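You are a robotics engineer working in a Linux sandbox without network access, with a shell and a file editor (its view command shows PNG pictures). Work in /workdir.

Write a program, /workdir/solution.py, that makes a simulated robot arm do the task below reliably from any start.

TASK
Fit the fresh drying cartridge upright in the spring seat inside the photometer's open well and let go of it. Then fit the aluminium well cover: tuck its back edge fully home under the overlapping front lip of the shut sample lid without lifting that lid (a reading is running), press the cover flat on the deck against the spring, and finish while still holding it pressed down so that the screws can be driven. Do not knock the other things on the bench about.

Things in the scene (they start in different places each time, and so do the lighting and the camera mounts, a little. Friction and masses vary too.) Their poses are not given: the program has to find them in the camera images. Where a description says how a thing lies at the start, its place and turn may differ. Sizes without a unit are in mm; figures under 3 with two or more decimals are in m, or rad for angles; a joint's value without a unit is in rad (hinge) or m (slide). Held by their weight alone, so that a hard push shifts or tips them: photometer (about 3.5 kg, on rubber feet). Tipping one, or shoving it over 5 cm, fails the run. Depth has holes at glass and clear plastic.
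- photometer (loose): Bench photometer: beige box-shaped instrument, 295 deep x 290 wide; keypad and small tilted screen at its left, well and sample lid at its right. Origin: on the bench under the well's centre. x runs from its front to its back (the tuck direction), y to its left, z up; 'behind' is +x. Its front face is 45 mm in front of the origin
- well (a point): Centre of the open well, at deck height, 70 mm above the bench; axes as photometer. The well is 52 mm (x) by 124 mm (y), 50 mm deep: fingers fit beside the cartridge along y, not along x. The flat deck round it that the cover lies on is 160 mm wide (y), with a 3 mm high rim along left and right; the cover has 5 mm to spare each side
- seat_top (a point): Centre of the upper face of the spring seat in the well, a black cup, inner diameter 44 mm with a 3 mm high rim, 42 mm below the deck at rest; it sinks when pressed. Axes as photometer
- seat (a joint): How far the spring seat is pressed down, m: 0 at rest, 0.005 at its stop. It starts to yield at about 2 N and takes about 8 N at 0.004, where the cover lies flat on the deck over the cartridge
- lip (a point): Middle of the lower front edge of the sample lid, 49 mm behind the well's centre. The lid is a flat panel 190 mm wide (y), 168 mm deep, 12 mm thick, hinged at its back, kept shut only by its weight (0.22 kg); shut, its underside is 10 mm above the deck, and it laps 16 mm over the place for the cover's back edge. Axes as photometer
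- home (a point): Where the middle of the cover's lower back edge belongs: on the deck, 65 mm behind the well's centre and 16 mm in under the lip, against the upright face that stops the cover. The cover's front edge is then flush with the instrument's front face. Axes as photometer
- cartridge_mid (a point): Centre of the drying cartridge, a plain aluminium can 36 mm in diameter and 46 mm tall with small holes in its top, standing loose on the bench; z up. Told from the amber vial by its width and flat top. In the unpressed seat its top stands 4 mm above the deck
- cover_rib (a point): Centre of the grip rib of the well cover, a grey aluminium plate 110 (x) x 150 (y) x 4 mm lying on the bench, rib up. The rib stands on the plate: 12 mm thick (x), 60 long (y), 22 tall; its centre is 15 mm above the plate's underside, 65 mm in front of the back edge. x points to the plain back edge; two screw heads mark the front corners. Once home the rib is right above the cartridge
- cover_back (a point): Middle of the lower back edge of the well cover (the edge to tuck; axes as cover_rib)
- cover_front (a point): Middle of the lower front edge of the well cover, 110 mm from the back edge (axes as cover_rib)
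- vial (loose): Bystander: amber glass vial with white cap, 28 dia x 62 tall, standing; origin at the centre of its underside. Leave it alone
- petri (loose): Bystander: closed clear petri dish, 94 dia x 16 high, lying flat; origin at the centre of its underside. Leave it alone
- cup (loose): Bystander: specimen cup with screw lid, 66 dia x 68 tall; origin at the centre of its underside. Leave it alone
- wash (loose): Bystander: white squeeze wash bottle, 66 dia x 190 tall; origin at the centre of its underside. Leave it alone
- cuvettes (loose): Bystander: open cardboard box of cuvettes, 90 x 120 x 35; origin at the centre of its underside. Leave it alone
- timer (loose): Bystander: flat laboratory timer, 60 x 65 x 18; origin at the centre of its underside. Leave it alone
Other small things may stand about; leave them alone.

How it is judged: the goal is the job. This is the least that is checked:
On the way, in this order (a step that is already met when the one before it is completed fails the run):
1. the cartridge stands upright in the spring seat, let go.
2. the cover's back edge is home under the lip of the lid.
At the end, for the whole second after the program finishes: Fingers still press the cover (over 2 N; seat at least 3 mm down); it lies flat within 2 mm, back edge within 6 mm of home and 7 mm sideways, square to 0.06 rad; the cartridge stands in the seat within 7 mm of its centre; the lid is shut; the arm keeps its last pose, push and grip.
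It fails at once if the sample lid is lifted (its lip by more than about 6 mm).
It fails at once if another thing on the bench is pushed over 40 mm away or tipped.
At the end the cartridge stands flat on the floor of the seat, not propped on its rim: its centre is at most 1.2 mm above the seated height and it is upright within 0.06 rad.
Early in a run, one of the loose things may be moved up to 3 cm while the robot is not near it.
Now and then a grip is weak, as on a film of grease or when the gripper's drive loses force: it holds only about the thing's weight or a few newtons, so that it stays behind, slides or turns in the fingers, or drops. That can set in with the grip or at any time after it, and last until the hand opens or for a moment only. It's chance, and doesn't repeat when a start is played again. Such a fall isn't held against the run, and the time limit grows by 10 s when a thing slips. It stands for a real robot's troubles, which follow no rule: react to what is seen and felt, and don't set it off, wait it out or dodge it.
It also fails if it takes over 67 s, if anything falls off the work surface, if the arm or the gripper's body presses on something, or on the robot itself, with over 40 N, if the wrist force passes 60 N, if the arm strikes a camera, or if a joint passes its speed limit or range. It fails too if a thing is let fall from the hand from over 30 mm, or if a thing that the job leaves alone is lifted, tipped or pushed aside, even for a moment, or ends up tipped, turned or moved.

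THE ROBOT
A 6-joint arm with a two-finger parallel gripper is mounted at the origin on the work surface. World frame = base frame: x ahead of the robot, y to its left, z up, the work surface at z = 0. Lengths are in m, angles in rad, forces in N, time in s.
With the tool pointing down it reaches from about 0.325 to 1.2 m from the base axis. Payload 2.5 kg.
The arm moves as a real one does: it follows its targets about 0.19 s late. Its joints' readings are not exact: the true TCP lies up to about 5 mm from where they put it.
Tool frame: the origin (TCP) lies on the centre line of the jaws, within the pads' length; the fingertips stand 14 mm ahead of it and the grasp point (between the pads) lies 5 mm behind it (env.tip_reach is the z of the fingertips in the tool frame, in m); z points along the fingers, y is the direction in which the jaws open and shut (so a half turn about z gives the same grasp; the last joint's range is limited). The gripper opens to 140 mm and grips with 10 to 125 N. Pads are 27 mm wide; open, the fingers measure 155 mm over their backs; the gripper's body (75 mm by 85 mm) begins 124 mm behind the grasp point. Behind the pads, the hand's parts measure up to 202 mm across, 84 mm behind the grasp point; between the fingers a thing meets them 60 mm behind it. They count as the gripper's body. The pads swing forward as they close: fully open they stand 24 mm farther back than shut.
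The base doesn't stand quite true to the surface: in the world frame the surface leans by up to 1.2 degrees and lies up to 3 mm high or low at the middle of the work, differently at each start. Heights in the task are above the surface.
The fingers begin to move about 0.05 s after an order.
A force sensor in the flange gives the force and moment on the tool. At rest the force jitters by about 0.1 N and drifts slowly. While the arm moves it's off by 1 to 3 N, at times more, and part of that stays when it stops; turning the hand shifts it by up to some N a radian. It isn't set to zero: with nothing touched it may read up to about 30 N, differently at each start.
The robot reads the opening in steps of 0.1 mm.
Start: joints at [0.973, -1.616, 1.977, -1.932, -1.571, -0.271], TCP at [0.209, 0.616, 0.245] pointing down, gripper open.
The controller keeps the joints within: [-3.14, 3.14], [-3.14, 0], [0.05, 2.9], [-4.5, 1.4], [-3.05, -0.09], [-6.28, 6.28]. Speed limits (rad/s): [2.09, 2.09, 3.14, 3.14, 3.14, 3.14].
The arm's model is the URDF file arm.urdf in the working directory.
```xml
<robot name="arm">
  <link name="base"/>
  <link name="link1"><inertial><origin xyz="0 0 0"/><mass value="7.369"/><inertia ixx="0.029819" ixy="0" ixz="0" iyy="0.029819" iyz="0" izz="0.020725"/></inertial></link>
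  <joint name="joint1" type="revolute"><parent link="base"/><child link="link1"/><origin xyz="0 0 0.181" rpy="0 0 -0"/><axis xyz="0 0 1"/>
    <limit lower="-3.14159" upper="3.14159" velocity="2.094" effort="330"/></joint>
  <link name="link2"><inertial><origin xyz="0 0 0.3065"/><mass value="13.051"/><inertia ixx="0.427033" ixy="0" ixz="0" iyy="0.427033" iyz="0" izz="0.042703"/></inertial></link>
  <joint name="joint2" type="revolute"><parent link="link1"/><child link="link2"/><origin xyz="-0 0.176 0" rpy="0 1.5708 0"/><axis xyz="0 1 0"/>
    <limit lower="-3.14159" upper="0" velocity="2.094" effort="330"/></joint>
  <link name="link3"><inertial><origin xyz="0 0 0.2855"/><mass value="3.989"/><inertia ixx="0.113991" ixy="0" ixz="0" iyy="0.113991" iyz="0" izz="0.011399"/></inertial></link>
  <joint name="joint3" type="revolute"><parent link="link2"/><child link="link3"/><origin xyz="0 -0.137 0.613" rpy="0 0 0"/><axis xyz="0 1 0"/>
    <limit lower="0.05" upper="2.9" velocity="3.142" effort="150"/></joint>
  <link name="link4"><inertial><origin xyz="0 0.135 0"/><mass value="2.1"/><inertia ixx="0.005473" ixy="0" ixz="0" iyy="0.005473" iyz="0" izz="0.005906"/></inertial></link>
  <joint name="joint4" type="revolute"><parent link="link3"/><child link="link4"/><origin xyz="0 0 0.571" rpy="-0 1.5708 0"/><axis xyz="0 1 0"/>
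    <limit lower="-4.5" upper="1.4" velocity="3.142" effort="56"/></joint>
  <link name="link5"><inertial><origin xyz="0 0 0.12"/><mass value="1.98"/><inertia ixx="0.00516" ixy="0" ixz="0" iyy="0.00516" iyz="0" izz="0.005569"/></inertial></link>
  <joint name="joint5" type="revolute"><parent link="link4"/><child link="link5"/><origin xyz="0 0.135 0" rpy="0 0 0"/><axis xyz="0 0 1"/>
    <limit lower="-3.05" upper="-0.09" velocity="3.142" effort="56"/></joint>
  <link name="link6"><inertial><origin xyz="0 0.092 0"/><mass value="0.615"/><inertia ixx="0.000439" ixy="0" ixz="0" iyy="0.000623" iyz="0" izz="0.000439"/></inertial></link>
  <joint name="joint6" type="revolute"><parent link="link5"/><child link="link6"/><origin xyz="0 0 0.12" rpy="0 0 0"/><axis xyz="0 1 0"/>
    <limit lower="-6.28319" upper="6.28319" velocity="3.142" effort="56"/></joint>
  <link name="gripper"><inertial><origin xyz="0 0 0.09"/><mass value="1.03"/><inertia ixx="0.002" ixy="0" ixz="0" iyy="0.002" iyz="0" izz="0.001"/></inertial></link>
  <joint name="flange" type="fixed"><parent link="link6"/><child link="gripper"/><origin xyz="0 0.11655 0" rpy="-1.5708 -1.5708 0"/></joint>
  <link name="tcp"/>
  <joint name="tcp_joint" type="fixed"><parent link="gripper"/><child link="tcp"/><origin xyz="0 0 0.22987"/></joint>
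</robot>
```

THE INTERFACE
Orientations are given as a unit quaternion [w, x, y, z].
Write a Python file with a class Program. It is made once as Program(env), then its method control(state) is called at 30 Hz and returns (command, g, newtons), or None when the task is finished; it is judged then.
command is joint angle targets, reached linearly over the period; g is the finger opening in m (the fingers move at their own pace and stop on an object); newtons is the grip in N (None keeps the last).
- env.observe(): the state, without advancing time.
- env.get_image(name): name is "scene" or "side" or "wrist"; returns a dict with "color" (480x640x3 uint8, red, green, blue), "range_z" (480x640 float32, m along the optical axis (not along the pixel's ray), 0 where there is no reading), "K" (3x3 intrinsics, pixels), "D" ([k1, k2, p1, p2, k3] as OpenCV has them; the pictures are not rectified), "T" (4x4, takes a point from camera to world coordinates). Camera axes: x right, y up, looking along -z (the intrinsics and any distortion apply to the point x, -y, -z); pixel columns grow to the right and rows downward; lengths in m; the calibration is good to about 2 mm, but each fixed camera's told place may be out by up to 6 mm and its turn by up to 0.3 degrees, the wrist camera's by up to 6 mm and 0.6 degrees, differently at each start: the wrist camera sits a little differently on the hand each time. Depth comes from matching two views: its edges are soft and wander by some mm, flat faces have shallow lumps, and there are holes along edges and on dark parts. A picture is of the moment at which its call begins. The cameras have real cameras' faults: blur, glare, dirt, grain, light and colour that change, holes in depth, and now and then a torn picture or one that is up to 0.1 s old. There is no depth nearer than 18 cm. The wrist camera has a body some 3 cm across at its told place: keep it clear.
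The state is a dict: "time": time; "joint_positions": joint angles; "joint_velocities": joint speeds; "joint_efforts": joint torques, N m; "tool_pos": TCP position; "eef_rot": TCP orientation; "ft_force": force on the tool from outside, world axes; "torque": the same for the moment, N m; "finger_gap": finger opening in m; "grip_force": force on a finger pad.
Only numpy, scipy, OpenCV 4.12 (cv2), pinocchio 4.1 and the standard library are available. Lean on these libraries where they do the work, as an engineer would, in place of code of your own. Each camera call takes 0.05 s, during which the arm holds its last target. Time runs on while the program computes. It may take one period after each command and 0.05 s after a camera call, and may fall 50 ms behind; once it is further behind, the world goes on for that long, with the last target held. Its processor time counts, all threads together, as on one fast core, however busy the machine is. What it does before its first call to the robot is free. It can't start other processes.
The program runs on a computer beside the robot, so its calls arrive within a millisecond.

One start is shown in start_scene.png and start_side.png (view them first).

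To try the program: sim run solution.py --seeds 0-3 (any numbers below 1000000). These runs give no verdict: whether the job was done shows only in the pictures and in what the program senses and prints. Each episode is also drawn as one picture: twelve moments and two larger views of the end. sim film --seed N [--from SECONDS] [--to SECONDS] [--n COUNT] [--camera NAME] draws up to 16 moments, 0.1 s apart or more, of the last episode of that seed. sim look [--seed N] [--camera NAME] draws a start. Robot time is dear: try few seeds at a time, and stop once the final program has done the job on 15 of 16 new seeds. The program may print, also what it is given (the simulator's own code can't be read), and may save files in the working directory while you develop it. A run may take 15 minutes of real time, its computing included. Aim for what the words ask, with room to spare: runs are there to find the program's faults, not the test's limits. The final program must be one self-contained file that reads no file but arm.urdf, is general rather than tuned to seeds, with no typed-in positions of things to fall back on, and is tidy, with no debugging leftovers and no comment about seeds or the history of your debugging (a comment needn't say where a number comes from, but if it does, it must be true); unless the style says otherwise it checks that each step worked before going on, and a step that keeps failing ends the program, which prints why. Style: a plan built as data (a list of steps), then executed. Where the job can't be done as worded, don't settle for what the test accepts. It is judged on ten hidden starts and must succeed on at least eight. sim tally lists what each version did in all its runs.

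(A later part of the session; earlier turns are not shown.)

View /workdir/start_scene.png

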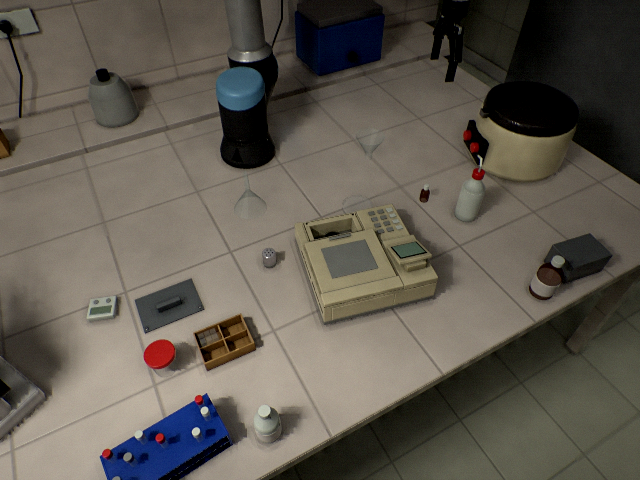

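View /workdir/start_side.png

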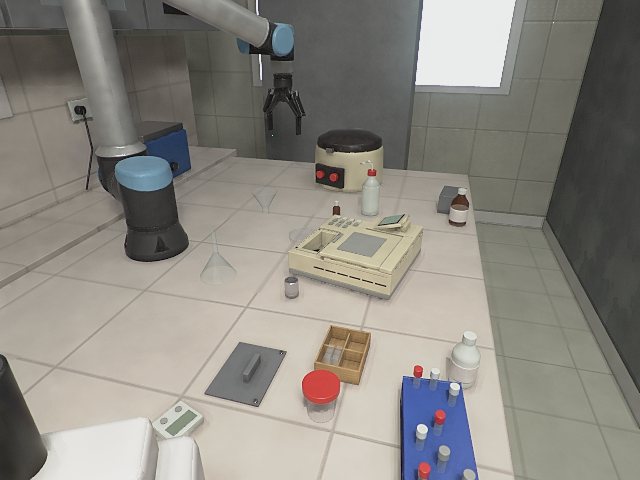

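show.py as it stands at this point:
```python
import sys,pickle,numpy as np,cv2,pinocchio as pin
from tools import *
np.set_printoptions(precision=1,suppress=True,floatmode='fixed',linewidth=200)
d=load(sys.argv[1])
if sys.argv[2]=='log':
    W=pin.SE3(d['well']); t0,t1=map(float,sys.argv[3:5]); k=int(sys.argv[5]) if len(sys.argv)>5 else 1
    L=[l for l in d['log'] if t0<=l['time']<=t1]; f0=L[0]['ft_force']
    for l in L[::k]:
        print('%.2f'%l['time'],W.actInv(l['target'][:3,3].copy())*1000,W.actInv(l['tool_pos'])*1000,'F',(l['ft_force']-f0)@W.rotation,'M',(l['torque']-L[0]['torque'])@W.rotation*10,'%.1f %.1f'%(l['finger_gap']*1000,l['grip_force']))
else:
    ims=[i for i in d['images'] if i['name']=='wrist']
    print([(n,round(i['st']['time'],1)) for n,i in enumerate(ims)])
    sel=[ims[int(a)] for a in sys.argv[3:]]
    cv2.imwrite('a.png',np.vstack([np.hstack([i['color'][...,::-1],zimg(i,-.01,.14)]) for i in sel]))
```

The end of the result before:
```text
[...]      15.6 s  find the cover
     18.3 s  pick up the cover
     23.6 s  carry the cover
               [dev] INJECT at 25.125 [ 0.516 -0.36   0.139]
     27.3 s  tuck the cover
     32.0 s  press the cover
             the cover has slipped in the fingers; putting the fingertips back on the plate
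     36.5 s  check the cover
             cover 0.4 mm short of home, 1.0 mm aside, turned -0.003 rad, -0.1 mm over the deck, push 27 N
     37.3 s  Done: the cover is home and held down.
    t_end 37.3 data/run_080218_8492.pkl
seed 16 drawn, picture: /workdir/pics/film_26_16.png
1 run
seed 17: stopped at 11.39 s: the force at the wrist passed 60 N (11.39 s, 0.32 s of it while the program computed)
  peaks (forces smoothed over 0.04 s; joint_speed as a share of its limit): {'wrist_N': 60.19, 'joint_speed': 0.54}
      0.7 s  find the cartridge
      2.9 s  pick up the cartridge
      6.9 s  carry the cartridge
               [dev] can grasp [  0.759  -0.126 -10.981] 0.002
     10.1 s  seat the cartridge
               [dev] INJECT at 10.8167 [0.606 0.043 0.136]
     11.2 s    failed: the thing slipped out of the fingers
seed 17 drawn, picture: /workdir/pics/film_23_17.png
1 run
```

```bash
cd /workdir; python3 show.py data/run_080218_8492.pkl log 31 37.5 3; python3 show.py data/run_080218_8492.pkl log 22.8 24.2 1;  python3 show.py data/run_080239_1578.pkl log 34.5 39 3
```

View /workdir/pics/film_25_14.png

```text
31.02 [ 3.3 -0.2 39.5] [ 2.3 -0.2 39.4] F [0.0 0.0 0.0] M [0.0 0.0 0.0] 7.1 71.0
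31.12 [ 3.7 -0.2 39.5] [ 2.7 -0.2 39.4] F [-0.3  0.3  0.3] M [ 0.1 -0.0  0.1] 7.1 71.0
31.23 [ 4.1 -0.2 39.5] [ 3.1 -0.2 39.4] F [-0.3  0.2  0.2] M [0.1 0.2 0.0] 7.1 71.0
31.32 [ 4.5 -0.2 39.5] [ 3.5 -0.2 39.4] F [-1.6  0.1  0.5] M [-0.2  3.6  0.7] 7.1 71.1
31.43 [ 4.9 -0.2 39.5] [ 3.7 -0.3 39.3] F [-3.7 -1.2  1.7] M [-4.7 11.5  1.6] 7.1 71.2
31.52 [ 4.4 -0.3 39.5] [ 3.8 -0.3 39.2] F [-6.2 -1.9  2.9] M [-7.4 22.2  2.4] 7.1 71.3
31.62 [ 3.5 -0.3 39.3] [ 3.8 -0.4 39.1] F [-7.0 -1.8  3.6] M [-7.6 24.7  2.4] 7.1 71.4
31.73 [ 3.4 -0.3 39.3] [ 3.7 -0.3 39.2] F [-3.0 -0.6  1.6] M [-3.6 11.3  1.7] 7.1 71.2
31.82 [ 3.4 -0.3 39.3] [ 3.5 -0.3 39.2] F [-1.3  0.1  0.8] M [-0.8  3.9  0.9] 7.1 71.1
32.08 [ 3.4 -0.3 39.3] [ 3.4 -0.3 39.2] F [-0.2  0.4  0.5] M [0.0 0.5 0.3] 9.8 37.3
32.17 [ 3.4 -0.3 39.3] [ 3.4 -0.3 39.3] F [-0.2  0.1  1.6] M [0.1 0.4 0.1] 18.0 0.0
32.27 [ 3.4 -0.3 39.3] [ 3.4 -0.3 39.3] F [-0.1  0.1  1.6] M [ 0.1  0.5 -0.1] 18.0 0.0
32.38 [ 3.4 -0.3 39.0] [ 3.4 -0.3 39.3] F [-0.0  0.2  1.8] M [0.2 0.5 0.1] 18.0 0.0
32.48 [ 3.1 -0.3 38.1] [ 3.4 -0.3 39.3] F [-0.3  0.1  1.6] M [0.3 0.3 0.1] 18.0 0.0
32.58 [ 2.7 -0.2 36.4] [ 3.4 -0.3 38.9] F [-0.3  0.3  1.7] M [0.1 0.3 0.2] 18.0 0.0
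32.67 [ 2.1 -0.1 34.1] [ 3.2 -0.3 38.0] F [0.7 0.4 1.7] M [0.1 0.4 0.1] 18.0 0.0
32.77 [ 1.4  0.0 31.6] [ 2.8 -0.2 36.4] F [-0.3 -0.2  1.8] M [0.1 0.7 0.1] 18.0 0.0
32.88 [ 0.8  0.1 29.2] [ 2.2 -0.1 34.3] F [-0.4 -0.2  1.2] M [-0.0  1.1  0.1] 18.0 0.0
32.98 [ 0.3  0.2 27.4] [ 1.6  0.0 31.9] F [-0.4  0.4  1.6] M [0.1 1.8 0.2] 18.0 0.0
33.08 [ 0.0  0.3 26.3] [ 0.9  0.1 29.7] F [0.2 0.4 1.5] M [0.2 2.0 0.3] 18.0 0.0
33.17 [-0.1  0.3 25.9] [ 0.5  0.2 28.0] F [-0.3  0.3  2.0] M [0.4 2.5 0.3] 18.0 0.0
33.27 [-0.1  0.3 25.9] [ 0.1  0.3 26.8] F [0.1 0.4 1.1] M [0.4 2.7 0.3] 18.0 0.0
33.38 [-0.1  0.3 25.9] [-0.1  0.3 26.3] F [0.2 0.4 1.3] M [0.5 2.6 0.3] 18.0 0.0
33.48 [-0.1  0.3 25.6] [-0.1  0.3 26.0] F [0.1 0.3 1.3] M [0.5 2.8 0.2] 18.0 0.0
33.58 [-0.1  0.3 25.2] [-0.1  0.3 25.9] F [0.0 0.4 1.7] M [0.3 2.8 0.3] 18.0 0.0
33.67 [-0.1  0.3 24.6] [-0.1  0.3 25.6] F [0.2 0.2 1.8] M [0.3 2.8 0.2] 18.0 0.0
33.77 [-0.1  0.3 23.9] [-0.1  0.3 25.2] F [-0.1  0.1  2.0] M [0.3 2.8 0.1] 18.0 0.0
33.88 [-0.1  0.3 23.1] [-0.1  0.3 24.7] F [-0.3  0.2  1.7] M [0.2 2.8 0.2] 18.0 0.0
33.98 [-0.1  0.3 22.3] [-0.1  0.3 24.0] F [-0.4  0.1  1.7] M [0.2 2.9 0.2] 18.0 0.0
34.08 [-0.1  0.3 21.5] [-0.1  0.3 23.2] F [-0.1  0.1  1.8] M [0.4 2.8 0.2] 18.0 0.0
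34.17 [-0.1  0.3 21.0] [-0.1  0.3 22.4] F [-0.4  0.6  2.0] M [0.5 3.4 0.3] 18.0 0.2
34.27 [-0.1  0.3 20.6] [-0.1  0.3 21.8] F [-0.6  0.9  2.9] M [0.8 4.6 0.3] 18.0 0.6
34.38 [-0.1  0.3 20.5] [-0.1  0.3 21.2] F [-0.4  0.7  3.9] M [0.8 5.5 0.3] 18.0 1.0
34.48 [-0.1  0.3 20.4] [-0.0  0.3 20.9] F [-0.5  0.5  4.6] M [0.7 5.9 0.4] 18.0 1.3
34.58 [-0.1  0.3 20.3] [ 0.0  0.3 20.7] F [-0.7  0.7  4.6] M [0.7 6.4 0.5] 18.0 1.4
34.67 [-0.1  0.3 20.2] [ 0.0  0.3 20.6] F [-0.7  0.4  4.9] M [0.5 6.6 0.3] 18.0 1.5
34.77 [-0.1  0.3 20.0] [ 0.0  0.3 20.5] F [-0.9  0.5  5.0] M [0.4 6.7 0.3] 18.0 1.6
34.88 [-0.1  0.3 19.9] [ 0.0  0.3 20.4] F [-1.2  0.4  5.2] M [0.6 7.0 0.5] 18.0 1.7
34.98 [-0.1  0.3 19.7] [ 0.0  0.3 20.2] F [-1.3  0.4  5.4] M [0.5 7.2 0.3] 18.0 1.8
35.08 [-0.1  0.3 19.6] [ 0.1  0.3 20.1] F [-1.4  0.1  5.4] M [0.5 7.5 0.4] 18.0 1.9
35.17 [-0.1  0.3 19.4] [ 0.1  0.3 19.9] F [-1.1  0.5  5.9] M [0.3 7.7 0.3] 18.0 2.0
35.27 [-0.1  0.3 19.3] [ 0.1  0.3 19.8] F [-1.6  0.4  6.2] M [0.4 7.9 0.3] 18.0 2.1
35.38 [-0.1  0.3 19.1] [ 0.1  0.3 19.7] F [-1.5  0.1  6.1] M [0.3 8.2 0.5] 18.0 2.2
35.48 [-0.1  0.3 19.0] [ 0.1  0.3 19.5] F [-1.4  0.1  6.3] M [0.2 8.3 0.4] 18.0 2.3
35.58 [-0.1  0.3 18.8] [ 0.1  0.3 19.4] F [-1.6  0.1  6.8] M [0.2 8.8 0.4] 18.0 2.4
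35.67 [-0.1  0.3 18.7] [ 0.1  0.3 19.3] F [-1.7  0.0  7.0] M [0.2 9.0 0.4] 18.0 2.5
35.77 [-0.1  0.3 18.5] [ 0.1  0.3 19.1] F [-1.9  0.2  7.1] M [0.2 9.2 0.3] 18.0 2.6
35.88 [-0.1  0.3 18.4] [ 0.1  0.3 19.0] F [-1.9  0.1  7.3] M [0.2 9.4 0.3] 18.0 2.7
35.98 [-0.1  0.3 18.2] [ 0.1  0.3 18.8] F [-2.0  0.2  8.0] M [0.2 9.7 0.5] 18.0 2.8
36.08 [-0.1  0.3 18.1] [ 0.2  0.2 18.7] F [-2.1  0.0  8.4] M [-0.0 10.8  0.5] 18.0 3.3
36.17 [-0.1  0.3 17.9] [ 0.2  0.2 18.6] F [-3.7  0.3 11.8] M [ 0.2 16.2  0.4] 18.0 4.8
36.27 [-0.1  0.3 17.9] [ 0.3  0.2 18.6] F [-5.2  0.2 15.1] M [ 0.4 22.8  0.5] 18.0 6.6
36.38 [-0.1  0.3 17.9] [ 0.2  0.2 18.7] F [-13.2  -0.1  25.5] M [-1.0 51.5  0.4] 10.2 47.2
36.48 [-0.1  0.3 17.9] [ 0.2  0.2 18.7] F [-13.7   0.1  26.8] M [-0.1 52.7  0.4] 10.2 47.5
36.58 [-0.1  0.3 17.9] [ 0.2  0.2 18.7] F [-13.7   0.0  27.1] M [-0.3 53.7  0.1] 10.2 47.6
36.67 [-0.1  0.3 17.9] [ 0.2  0.2 18.7] F [-13.6   0.2  27.4] M [-0.4 54.0  0.3] 10.2 47.7
36.77 [-0.1  0.3 17.9] [ 0.2  0.2 18.7] F [-13.8   0.1  27.5] M [-0.2 54.0  0.1] 10.2 47.7
36.88 [-0.1  0.3 17.9] [ 0.2  0.2 18.7] F [-13.8  -0.0  27.3] M [-0.2 54.1  0.3] 10.2 47.7
36.98 [-0.1  0.3 17.9] [ 0.2  0.2 18.7] F [-13.9   0.1  27.4] M [-0.1 54.1  0.4] 10.2 47.7
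37.08 [-0.1  0.3 17.9] [ 0.2  0.2 18.7] F [-14.0   0.2  27.6] M [-0.2 54.2  0.2] 10.2 47.7
22.82 [ -18.3 -526.0  -54.3] [ -18.2 -526.0  -53.2] F [0.0 0.0 0.0] M [0.0 0.0 0.0] 24.0 0.0
22.86 [ -18.3 -526.0  -54.5] [ -18.2 -526.0  -53.4] F [0.1 0.0 0.1] M [0.1 0.2 0.2] 24.0 0.0
22.89 [ -18.3 -526.0  -54.6] [ -18.3 -526.0  -53.5] F [ 0.1 -0.3  0.2] M [-0.0  0.0  0.0] 24.0 0.0
22.93 [ -18.3 -526.0  -54.8] [ -18.3 -526.0  -53.7] F [-0.0 -0.1  0.3] M [-0.1  0.2 -0.0] 24.0 0.0
22.96 [ -18.3 -526.0  -55.0] [ -18.3 -526.0  -53.9] F [-0.4 -0.1  0.5] M [0.0 0.1 0.1] 24.0 0.0
22.99 [ -18.3 -525.9  -55.1] [ -18.3 -526.0  -54.0] F [-0.5 -0.2  0.5] M [ 0.1  0.3 -0.0] 24.0 0.0
23.02 [ -18.3 -525.9  -55.3] [ -18.3 -526.0  -54.2] F [-1.0  1.3  5.7] M [5.0 2.7 0.0] 24.0 2.7
23.06 [ -18.3 -526.0  -55.3] [ -18.2 -526.1  -54.2] F [-1.4  1.3  7.8] M [ 5.2  4.1 -0.1] 24.0 3.6
23.09 [ -18.3 -526.0  -55.1] [ -18.1 -526.2  -54.3] F [-1.6  1.7 10.0] M [ 6.5  5.5 -0.1] 24.0 4.6
23.12 [ -18.2 -526.0  -54.8] [ -18.0 -526.3  -54.3] F [-2.0  1.9 12.0] M [ 7.8  6.6 -0.2] 24.0 5.7
23.16 [ -18.2 -526.0  -54.5] [ -17.9 -526.3  -54.3] F [-2.0  2.4 13.3] M [ 8.5  7.3 -0.3] 24.0 6.2
23.19 [ -18.2 -526.0  -54.1] [ -17.9 -526.4  -54.3] F [-2.2  2.6 13.2] M [ 8.4  7.3 -0.3] 24.0 6.2
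23.23 [ -18.2 -526.1  -53.9] [ -17.9 -526.4  -54.3] F [-1.7  2.0 11.8] M [ 7.6  6.5 -0.3] 24.0 5.6
23.26 [ -18.2 -526.1  -53.8] [ -17.9 -526.4  -54.3] F [-0.6  0.8  8.2] M [ 2.9  3.1 -0.2] 24.0 3.8
23.29 [ -18.2 -526.1  -53.8] [ -17.9 -526.4  -54.2] F [ 0.7 -1.1  4.1] M [-3.0 -1.7 -0.1] 24.0 1.6
23.32 [ -18.2 -526.1  -53.8] [ -17.9 -526.3  -54.2] F [ 0.5 -0.8  2.1] M [-2.1 -1.6 -0.1] 24.0 0.8
23.36 [ -18.2 -526.1  -53.8] [ -18.0 -526.3  -54.1] F [ 0.6 -0.6  1.0] M [-1.1 -1.1 -0.0] 24.0 0.3
23.39 [ -18.2 -526.1  -53.8] [ -18.1 -526.2  -54.1] F [1.8 0.2 4.0] M [ 1.4 -4.8  0.0] 21.7 2.0
23.43 [ -18.2 -526.1  -53.8] [ -18.0 -526.2  -54.0] F [ 1.0 -0.5  2.6] M [ 0.3 -2.1 -0.0] 14.2 0.9
23.46 [ -18.2 -526.1  -53.8] [ -17.9 -526.4  -53.7] F [ 1.6 -0.3  1.9] M [ 0.2 -1.6 -0.1] 8.6 71.1
23.49 [ -18.2 -526.1  -53.8] [ -17.9 -526.4  -53.6] F [ 0.9 -1.2  3.9] M [-3.0 -2.3 -0.0] 8.6 71.5
23.52 [ -18.2 -526.1  -53.8] [ -17.9 -526.4  -53.6] F [ 1.0 -1.0  3.0] M [-2.1 -2.2  0.1] 8.6 71.5
23.56 [ -18.2 -526.1  -53.8] [ -17.9 -526.4  -53.6] F [ 0.9 -1.2  2.8] M [-2.0 -2.3 -0.1] 8.6 71.5
23.59 [ -18.2 -526.1  -53.8] [ -17.9 -526.3  -53.6] F [ 1.0 -1.1  2.9] M [-1.9 -2.1  0.0] 8.6 71.5
23.62 [ -18.2 -526.1  -53.4] [ -18.0 -526.3  -53.6] F [ 1.2 -1.0  2.7] M [-1.9 -2.2  0.1] 8.6 71.5
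23.66 [ -18.2 -526.1  -52.5] [ -18.0 -526.3  -53.6] F [ 1.2 -1.1  2.8] M [-2.1 -2.3  0.1] 8.6 71.4
23.69 [ -18.2 -526.1  -50.8] [ -18.0 -526.3  -53.6] F [ 1.1 -1.0  2.1] M [-1.5 -1.9  0.0] 8.6 71.4
23.73 [ -18.1 -526.1  -48.3] [ -18.0 -526.2  -53.6] F [ 0.9 -0.9  0.4] M [-0.9 -1.0  0.1] 8.6 71.2
23.76 [ -18.1 -526.2  -44.9] [ -18.2 -526.1  -53.5] F [-0.1 -0.2 -0.8] M [ 0.2  0.0 -0.1] 8.6 71.1
23.79 [ -18.1 -526.2  -40.6] [ -18.3 -526.0  -53.1] F [-0.3 -0.3 -1.3] M [ 0.0  0.1 -0.0] 8.6 71.1
23.82 [ -18.1 -526.3  -35.4] [ -18.3 -525.9  -52.4] F [ 0.6 -0.2 -1.4] M [ 0.1 -0.3 -0.0] 8.6 71.1
23.86 [ -18.0 -526.4  -29.4] [ -18.4 -525.9  -51.1] F [ 0.4  0.1 -2.3] M [ 0.1 -0.1 -0.1] 8.6 71.1
23.89 [ -18.0 -526.5  -22.7] [ -18.4 -525.8  -49.3] F [ 0.5  0.0 -2.2] M [ 0.2 -0.4 -0.1] 8.6 71.1
23.93 [ -17.9 -526.6  -15.5] [ -18.4 -525.9  -46.7] F [ 0.3  0.1 -1.9] M [-0.1  0.1  0.0] 8.6 71.1
23.96 [ -17.9 -526.7   -7.9] [ -18.4 -525.9  -43.5] F [ 0.5 -0.5 -1.9] M [-0.4 -0.2  0.0] 8.6 71.1
23.99 [ -17.9 -526.8   -0.1] [ -18.3 -526.0  -39.5] F [-0.6 -0.4 -1.1] M [ 0.1 -0.1 -0.1] 8.6 71.1
24.02 [ -17.8 -526.9    7.8] [ -18.3 -526.1  -34.8] F [ 0.4 -0.8 -1.9] M [-0.0  0.1  0.1] 8.6 71.1
24.06 [ -17.8 -527.0   15.6] [ -18.2 -526.2  -29.4] F [-0.2 -0.0 -1.6] M [0.0 0.2 0.2] 8.6 71.1
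24.09 [ -17.7 -527.1   23.1] [ -18.1 -526.3  -23.4] F [-0.9  0.5 -2.6] M [-0.1  0.1  0.2] 8.6 71.1
24.12 [ -17.7 -527.2   30.1] [ -18.0 -526.5  -17.0] F [-0.8  0.1 -1.9] M [-0.2 -0.0  0.1] 8.6 71.1
24.16 [ -17.7 -527.3   36.5] [ -17.9 -526.7  -10.2] F [-0.3 -0.4 -0.9] M [-0.1 -0.0  0.0] 8.6 71.1
24.19 [ -17.6 -527.3   42.1] [ -17.8 -526.9   -3.1] F [-0.0  0.2 -1.6] M [-0.0 -0.1  0.0] 8.6 71.1
34.51 [-46.2  -5.2  65.2] [-48.6 -17.6  78.3] F [0.0 0.0 0.0] M [0.0 0.0 0.0] 24.0 0.0
34.61 [-45.1  -0.4  59.5] [-47.5 -12.3  72.8] F [1.0 0.6 0.3] M [ 0.2 -0.1 -0.1] 24.0 0.0
34.71 [-44.2   1.2  53.3] [-46.4  -6.7  66.6] F [ 0.6 -0.4 -0.1] M [ 1.0 -0.0  0.2] 24.0 0.0
34.81 [-43.1   1.3  44.5] [-45.3  -2.4  60.6] F [ 1.2  1.0 -0.3] M [ 1.2 -0.0  0.2] 24.0 0.0
34.91 [-41.8   1.3  34.6] [-44.3  -0.2  53.8] F [ 0.8  1.3 -0.0] M [0.9 0.0 0.1] 24.0 0.0
35.01 [-40.9   1.3  27.0] [-43.1   0.8  45.4] F [ 0.7  1.2 -0.4] M [ 0.7 -0.0  0.0] 24.0 0.0
35.11 [-40.5   1.3  23.9] [-42.0   1.1  36.7] F [ 1.0  0.3 -0.6] M [ 0.8 -0.0 -0.1] 24.0 0.0
35.21 [-40.4   1.3  23.8] [-41.3   1.2  29.9] F [ 0.4  0.6 -1.1] M [ 0.6 -0.1  0.1] 24.0 0.0
35.31 [-40.4   1.3  23.8] [-40.9   1.2  26.1] F [ 0.8  0.3 -0.6] M [ 0.8  0.1 -0.1] 24.0 0.0
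35.41 [-40.4   1.3  23.8] [-40.6   1.3  24.6] F [ 0.7  1.0 -0.4] M [0.7 0.0 0.0] 24.0 0.0
35.51 [-40.4   1.3  23.8] [-40.5   1.3  24.1] F [ 0.9  1.2 -0.0] M [ 0.6  0.2 -0.1] 24.0 0.0
35.61 [-40.4   1.3  23.4] [-40.5   1.3  23.9] F [1.1 1.3 0.1] M [ 0.6  0.1 -0.1] 24.0 0.0
35.71 [-40.3   1.3  22.9] [-40.4   1.3  23.7] F [1.0 1.1 0.1] M [ 0.7  0.1 -0.2] 24.0 0.0
35.81 [-40.3   1.3  22.4] [-40.4   1.3  23.4] F [ 1.0  0.9 -0.1] M [ 0.8  0.1 -0.1] 24.0 0.0
35.91 [-40.2   1.3  21.9] [-40.3   1.3  23.0] F [ 0.9  1.1 -0.1] M [ 0.8  0.2 -0.0] 24.0 0.0
36.01 [-40.2   1.3  21.4] [-40.3   1.3  22.5] F [1.0 1.2 0.0] M [ 0.5  0.1 -0.1] 24.0 0.0
36.11 [-40.1   1.3  21.0] [-40.2   1.3  22.0] F [ 0.9  1.3 -0.2] M [ 0.7  0.1 -0.0] 24.0 0.0
36.21 [-40.0   1.3  20.5] [-40.2   1.3  21.5] F [ 0.7  1.1 -0.1] M [0.6 0.2 0.0] 24.0 0.0
36.31 [-40.0   1.3  20.0] [-40.1   1.3  21.1] F [0.8 0.6 0.3] M [0.9 0.1 0.1] 24.0 0.0
36.41 [-39.9   1.3  19.5] [-40.0   1.3  20.6] F [0.3 0.6 0.4] M [0.7 0.0 0.2] 24.0 0.0
36.51 [-39.8   1.3  19.0] [-40.0   1.3  20.1] F [ 0.4  0.6 -0.3] M [ 0.6 -0.0 -0.0] 24.0 0.0
36.61 [-39.8   1.3  18.5] [-39.9   1.3  19.6] F [-0.1  0.5  2.5] M [0.7 2.1 0.0] 24.0 1.2
36.71 [-39.8   1.3  18.9] [-39.7   1.3  19.3] F [-6.9 -0.3 13.4] M [-1.2 22.6  0.4] 24.0 7.1
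36.81 [-39.9   1.3  19.8] [-39.6   1.3  19.3] F [-9.7 -0.7 16.5] M [-2.1 30.2  0.3] 24.0 8.7
36.91 [-39.9   1.3  19.9] [-39.7   1.3  19.5] F [-3.9  0.2  6.9] M [-0.6 14.3  0.1] 24.0 3.7
37.01 [-39.9   1.3  19.9] [-39.6   1.3  19.8] F [0.7 0.6 2.7] M [ 0.8 -3.6  0.2] 14.2 1.8
37.11 [-39.9   1.3  19.9] [-39.6   1.3  20.1] F [-2.8  0.5  7.5] M [-0.4 10.2 -0.5] 8.6 71.0
37.21 [-39.9   1.3  20.5] [-39.6   1.3  20.2] F [-1.8  0.7  6.0] M [ 0.2  7.2 -0.3] 8.6 70.9
37.31 [-39.9   1.3  26.9] [-39.7   1.3  20.3] F [0.3 0.7 2.1] M [ 0.9  1.5 -0.2] 8.6 70.4
37.41 [-39.8   1.3  40.3] [-40.1   1.3  21.8] F [ 0.9  0.6 -2.8] M [ 0.6  1.2 -0.0] 8.6 70.0
37.51 [-39.8   1.4  55.4] [-40.2   1.3  28.2] F [ 0.9  1.4 -2.5] M [ 0.7  1.0 -0.0] 8.6 70.0
37.61 [-39.8   1.4  65.8] [-40.0   1.3  39.5] F [ 1.8  1.2 -1.9] M [ 0.6  0.9 -0.0] 8.6 70.0
37.71 [-38.9   1.5  68.6] [-39.7   1.4  52.0] F [ 1.5  0.5 -1.3] M [0.7 0.6 0.2] 8.6 70.0
37.81 [-36.2   1.7  68.6] [-39.5   1.5  61.1] F [ 0.1  0.4 -1.3] M [ 0.7  1.7 -0.1] 8.6 70.0
37.91 [-34.4   1.8  68.6] [-38.5   1.6  65.4] F [ 0.4  1.2 -1.3] M [0.8 1.2 0.0] 8.6 70.0
38.01 [-34.3   1.8  68.6] [-36.4   1.7  67.3] F [ 1.9  0.2 -2.2] M [ 0.6 -2.3  0.0] 8.6 70.1
38.11 [-34.3   1.8  68.6] [-34.9   1.7  68.2] F [ 1.6  0.6 -1.2] M [ 0.8 -3.0 -0.2] 8.6 70.1
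38.21 [-34.3   1.8  68.6] [-34.5   1.7  68.3] F [ 1.5  0.8 -1.9] M [ 0.7 -3.1 -0.1] 8.6 70.1
38.31 [-34.3   1.8  68.6] [-34.4   1.8  68.4] F [ 0.9  0.8 -2.0] M [ 0.5 -3.0 -0.2] 8.6 70.1
38.41 [-34.3   1.8  68.6] [-34.4   1.8  68.4] F [ 1.1  0.6 -2.3] M [ 0.7 -3.0 -0.2] 8.6 70.1
38.66 [-34.0   1.8  67.8] [-34.4   1.8  68.5] F [ 0.8  0.8 -2.0] M [ 0.6 -2.9  0.1] 8.6 70.1
38.76 [-32.4   1.7  63.8] [-34.4   1.8  68.3] F [ 0.6  1.2 -1.7] M [ 0.6 -2.4 -0.1] 8.6 70.1
38.86 [-29.6   1.6  56.6] [-33.8   1.8  66.9] F [ 0.9  0.7 -2.0] M [ 0.5 -2.4 -0.1] 8.6 70.1
38.96 [-26.3   1.4  48.3] [-32.3   1.8  63.0] F [ 0.6  0.6 -0.9] M [ 0.7 -3.0 -0.3] 8.6 70.1
```

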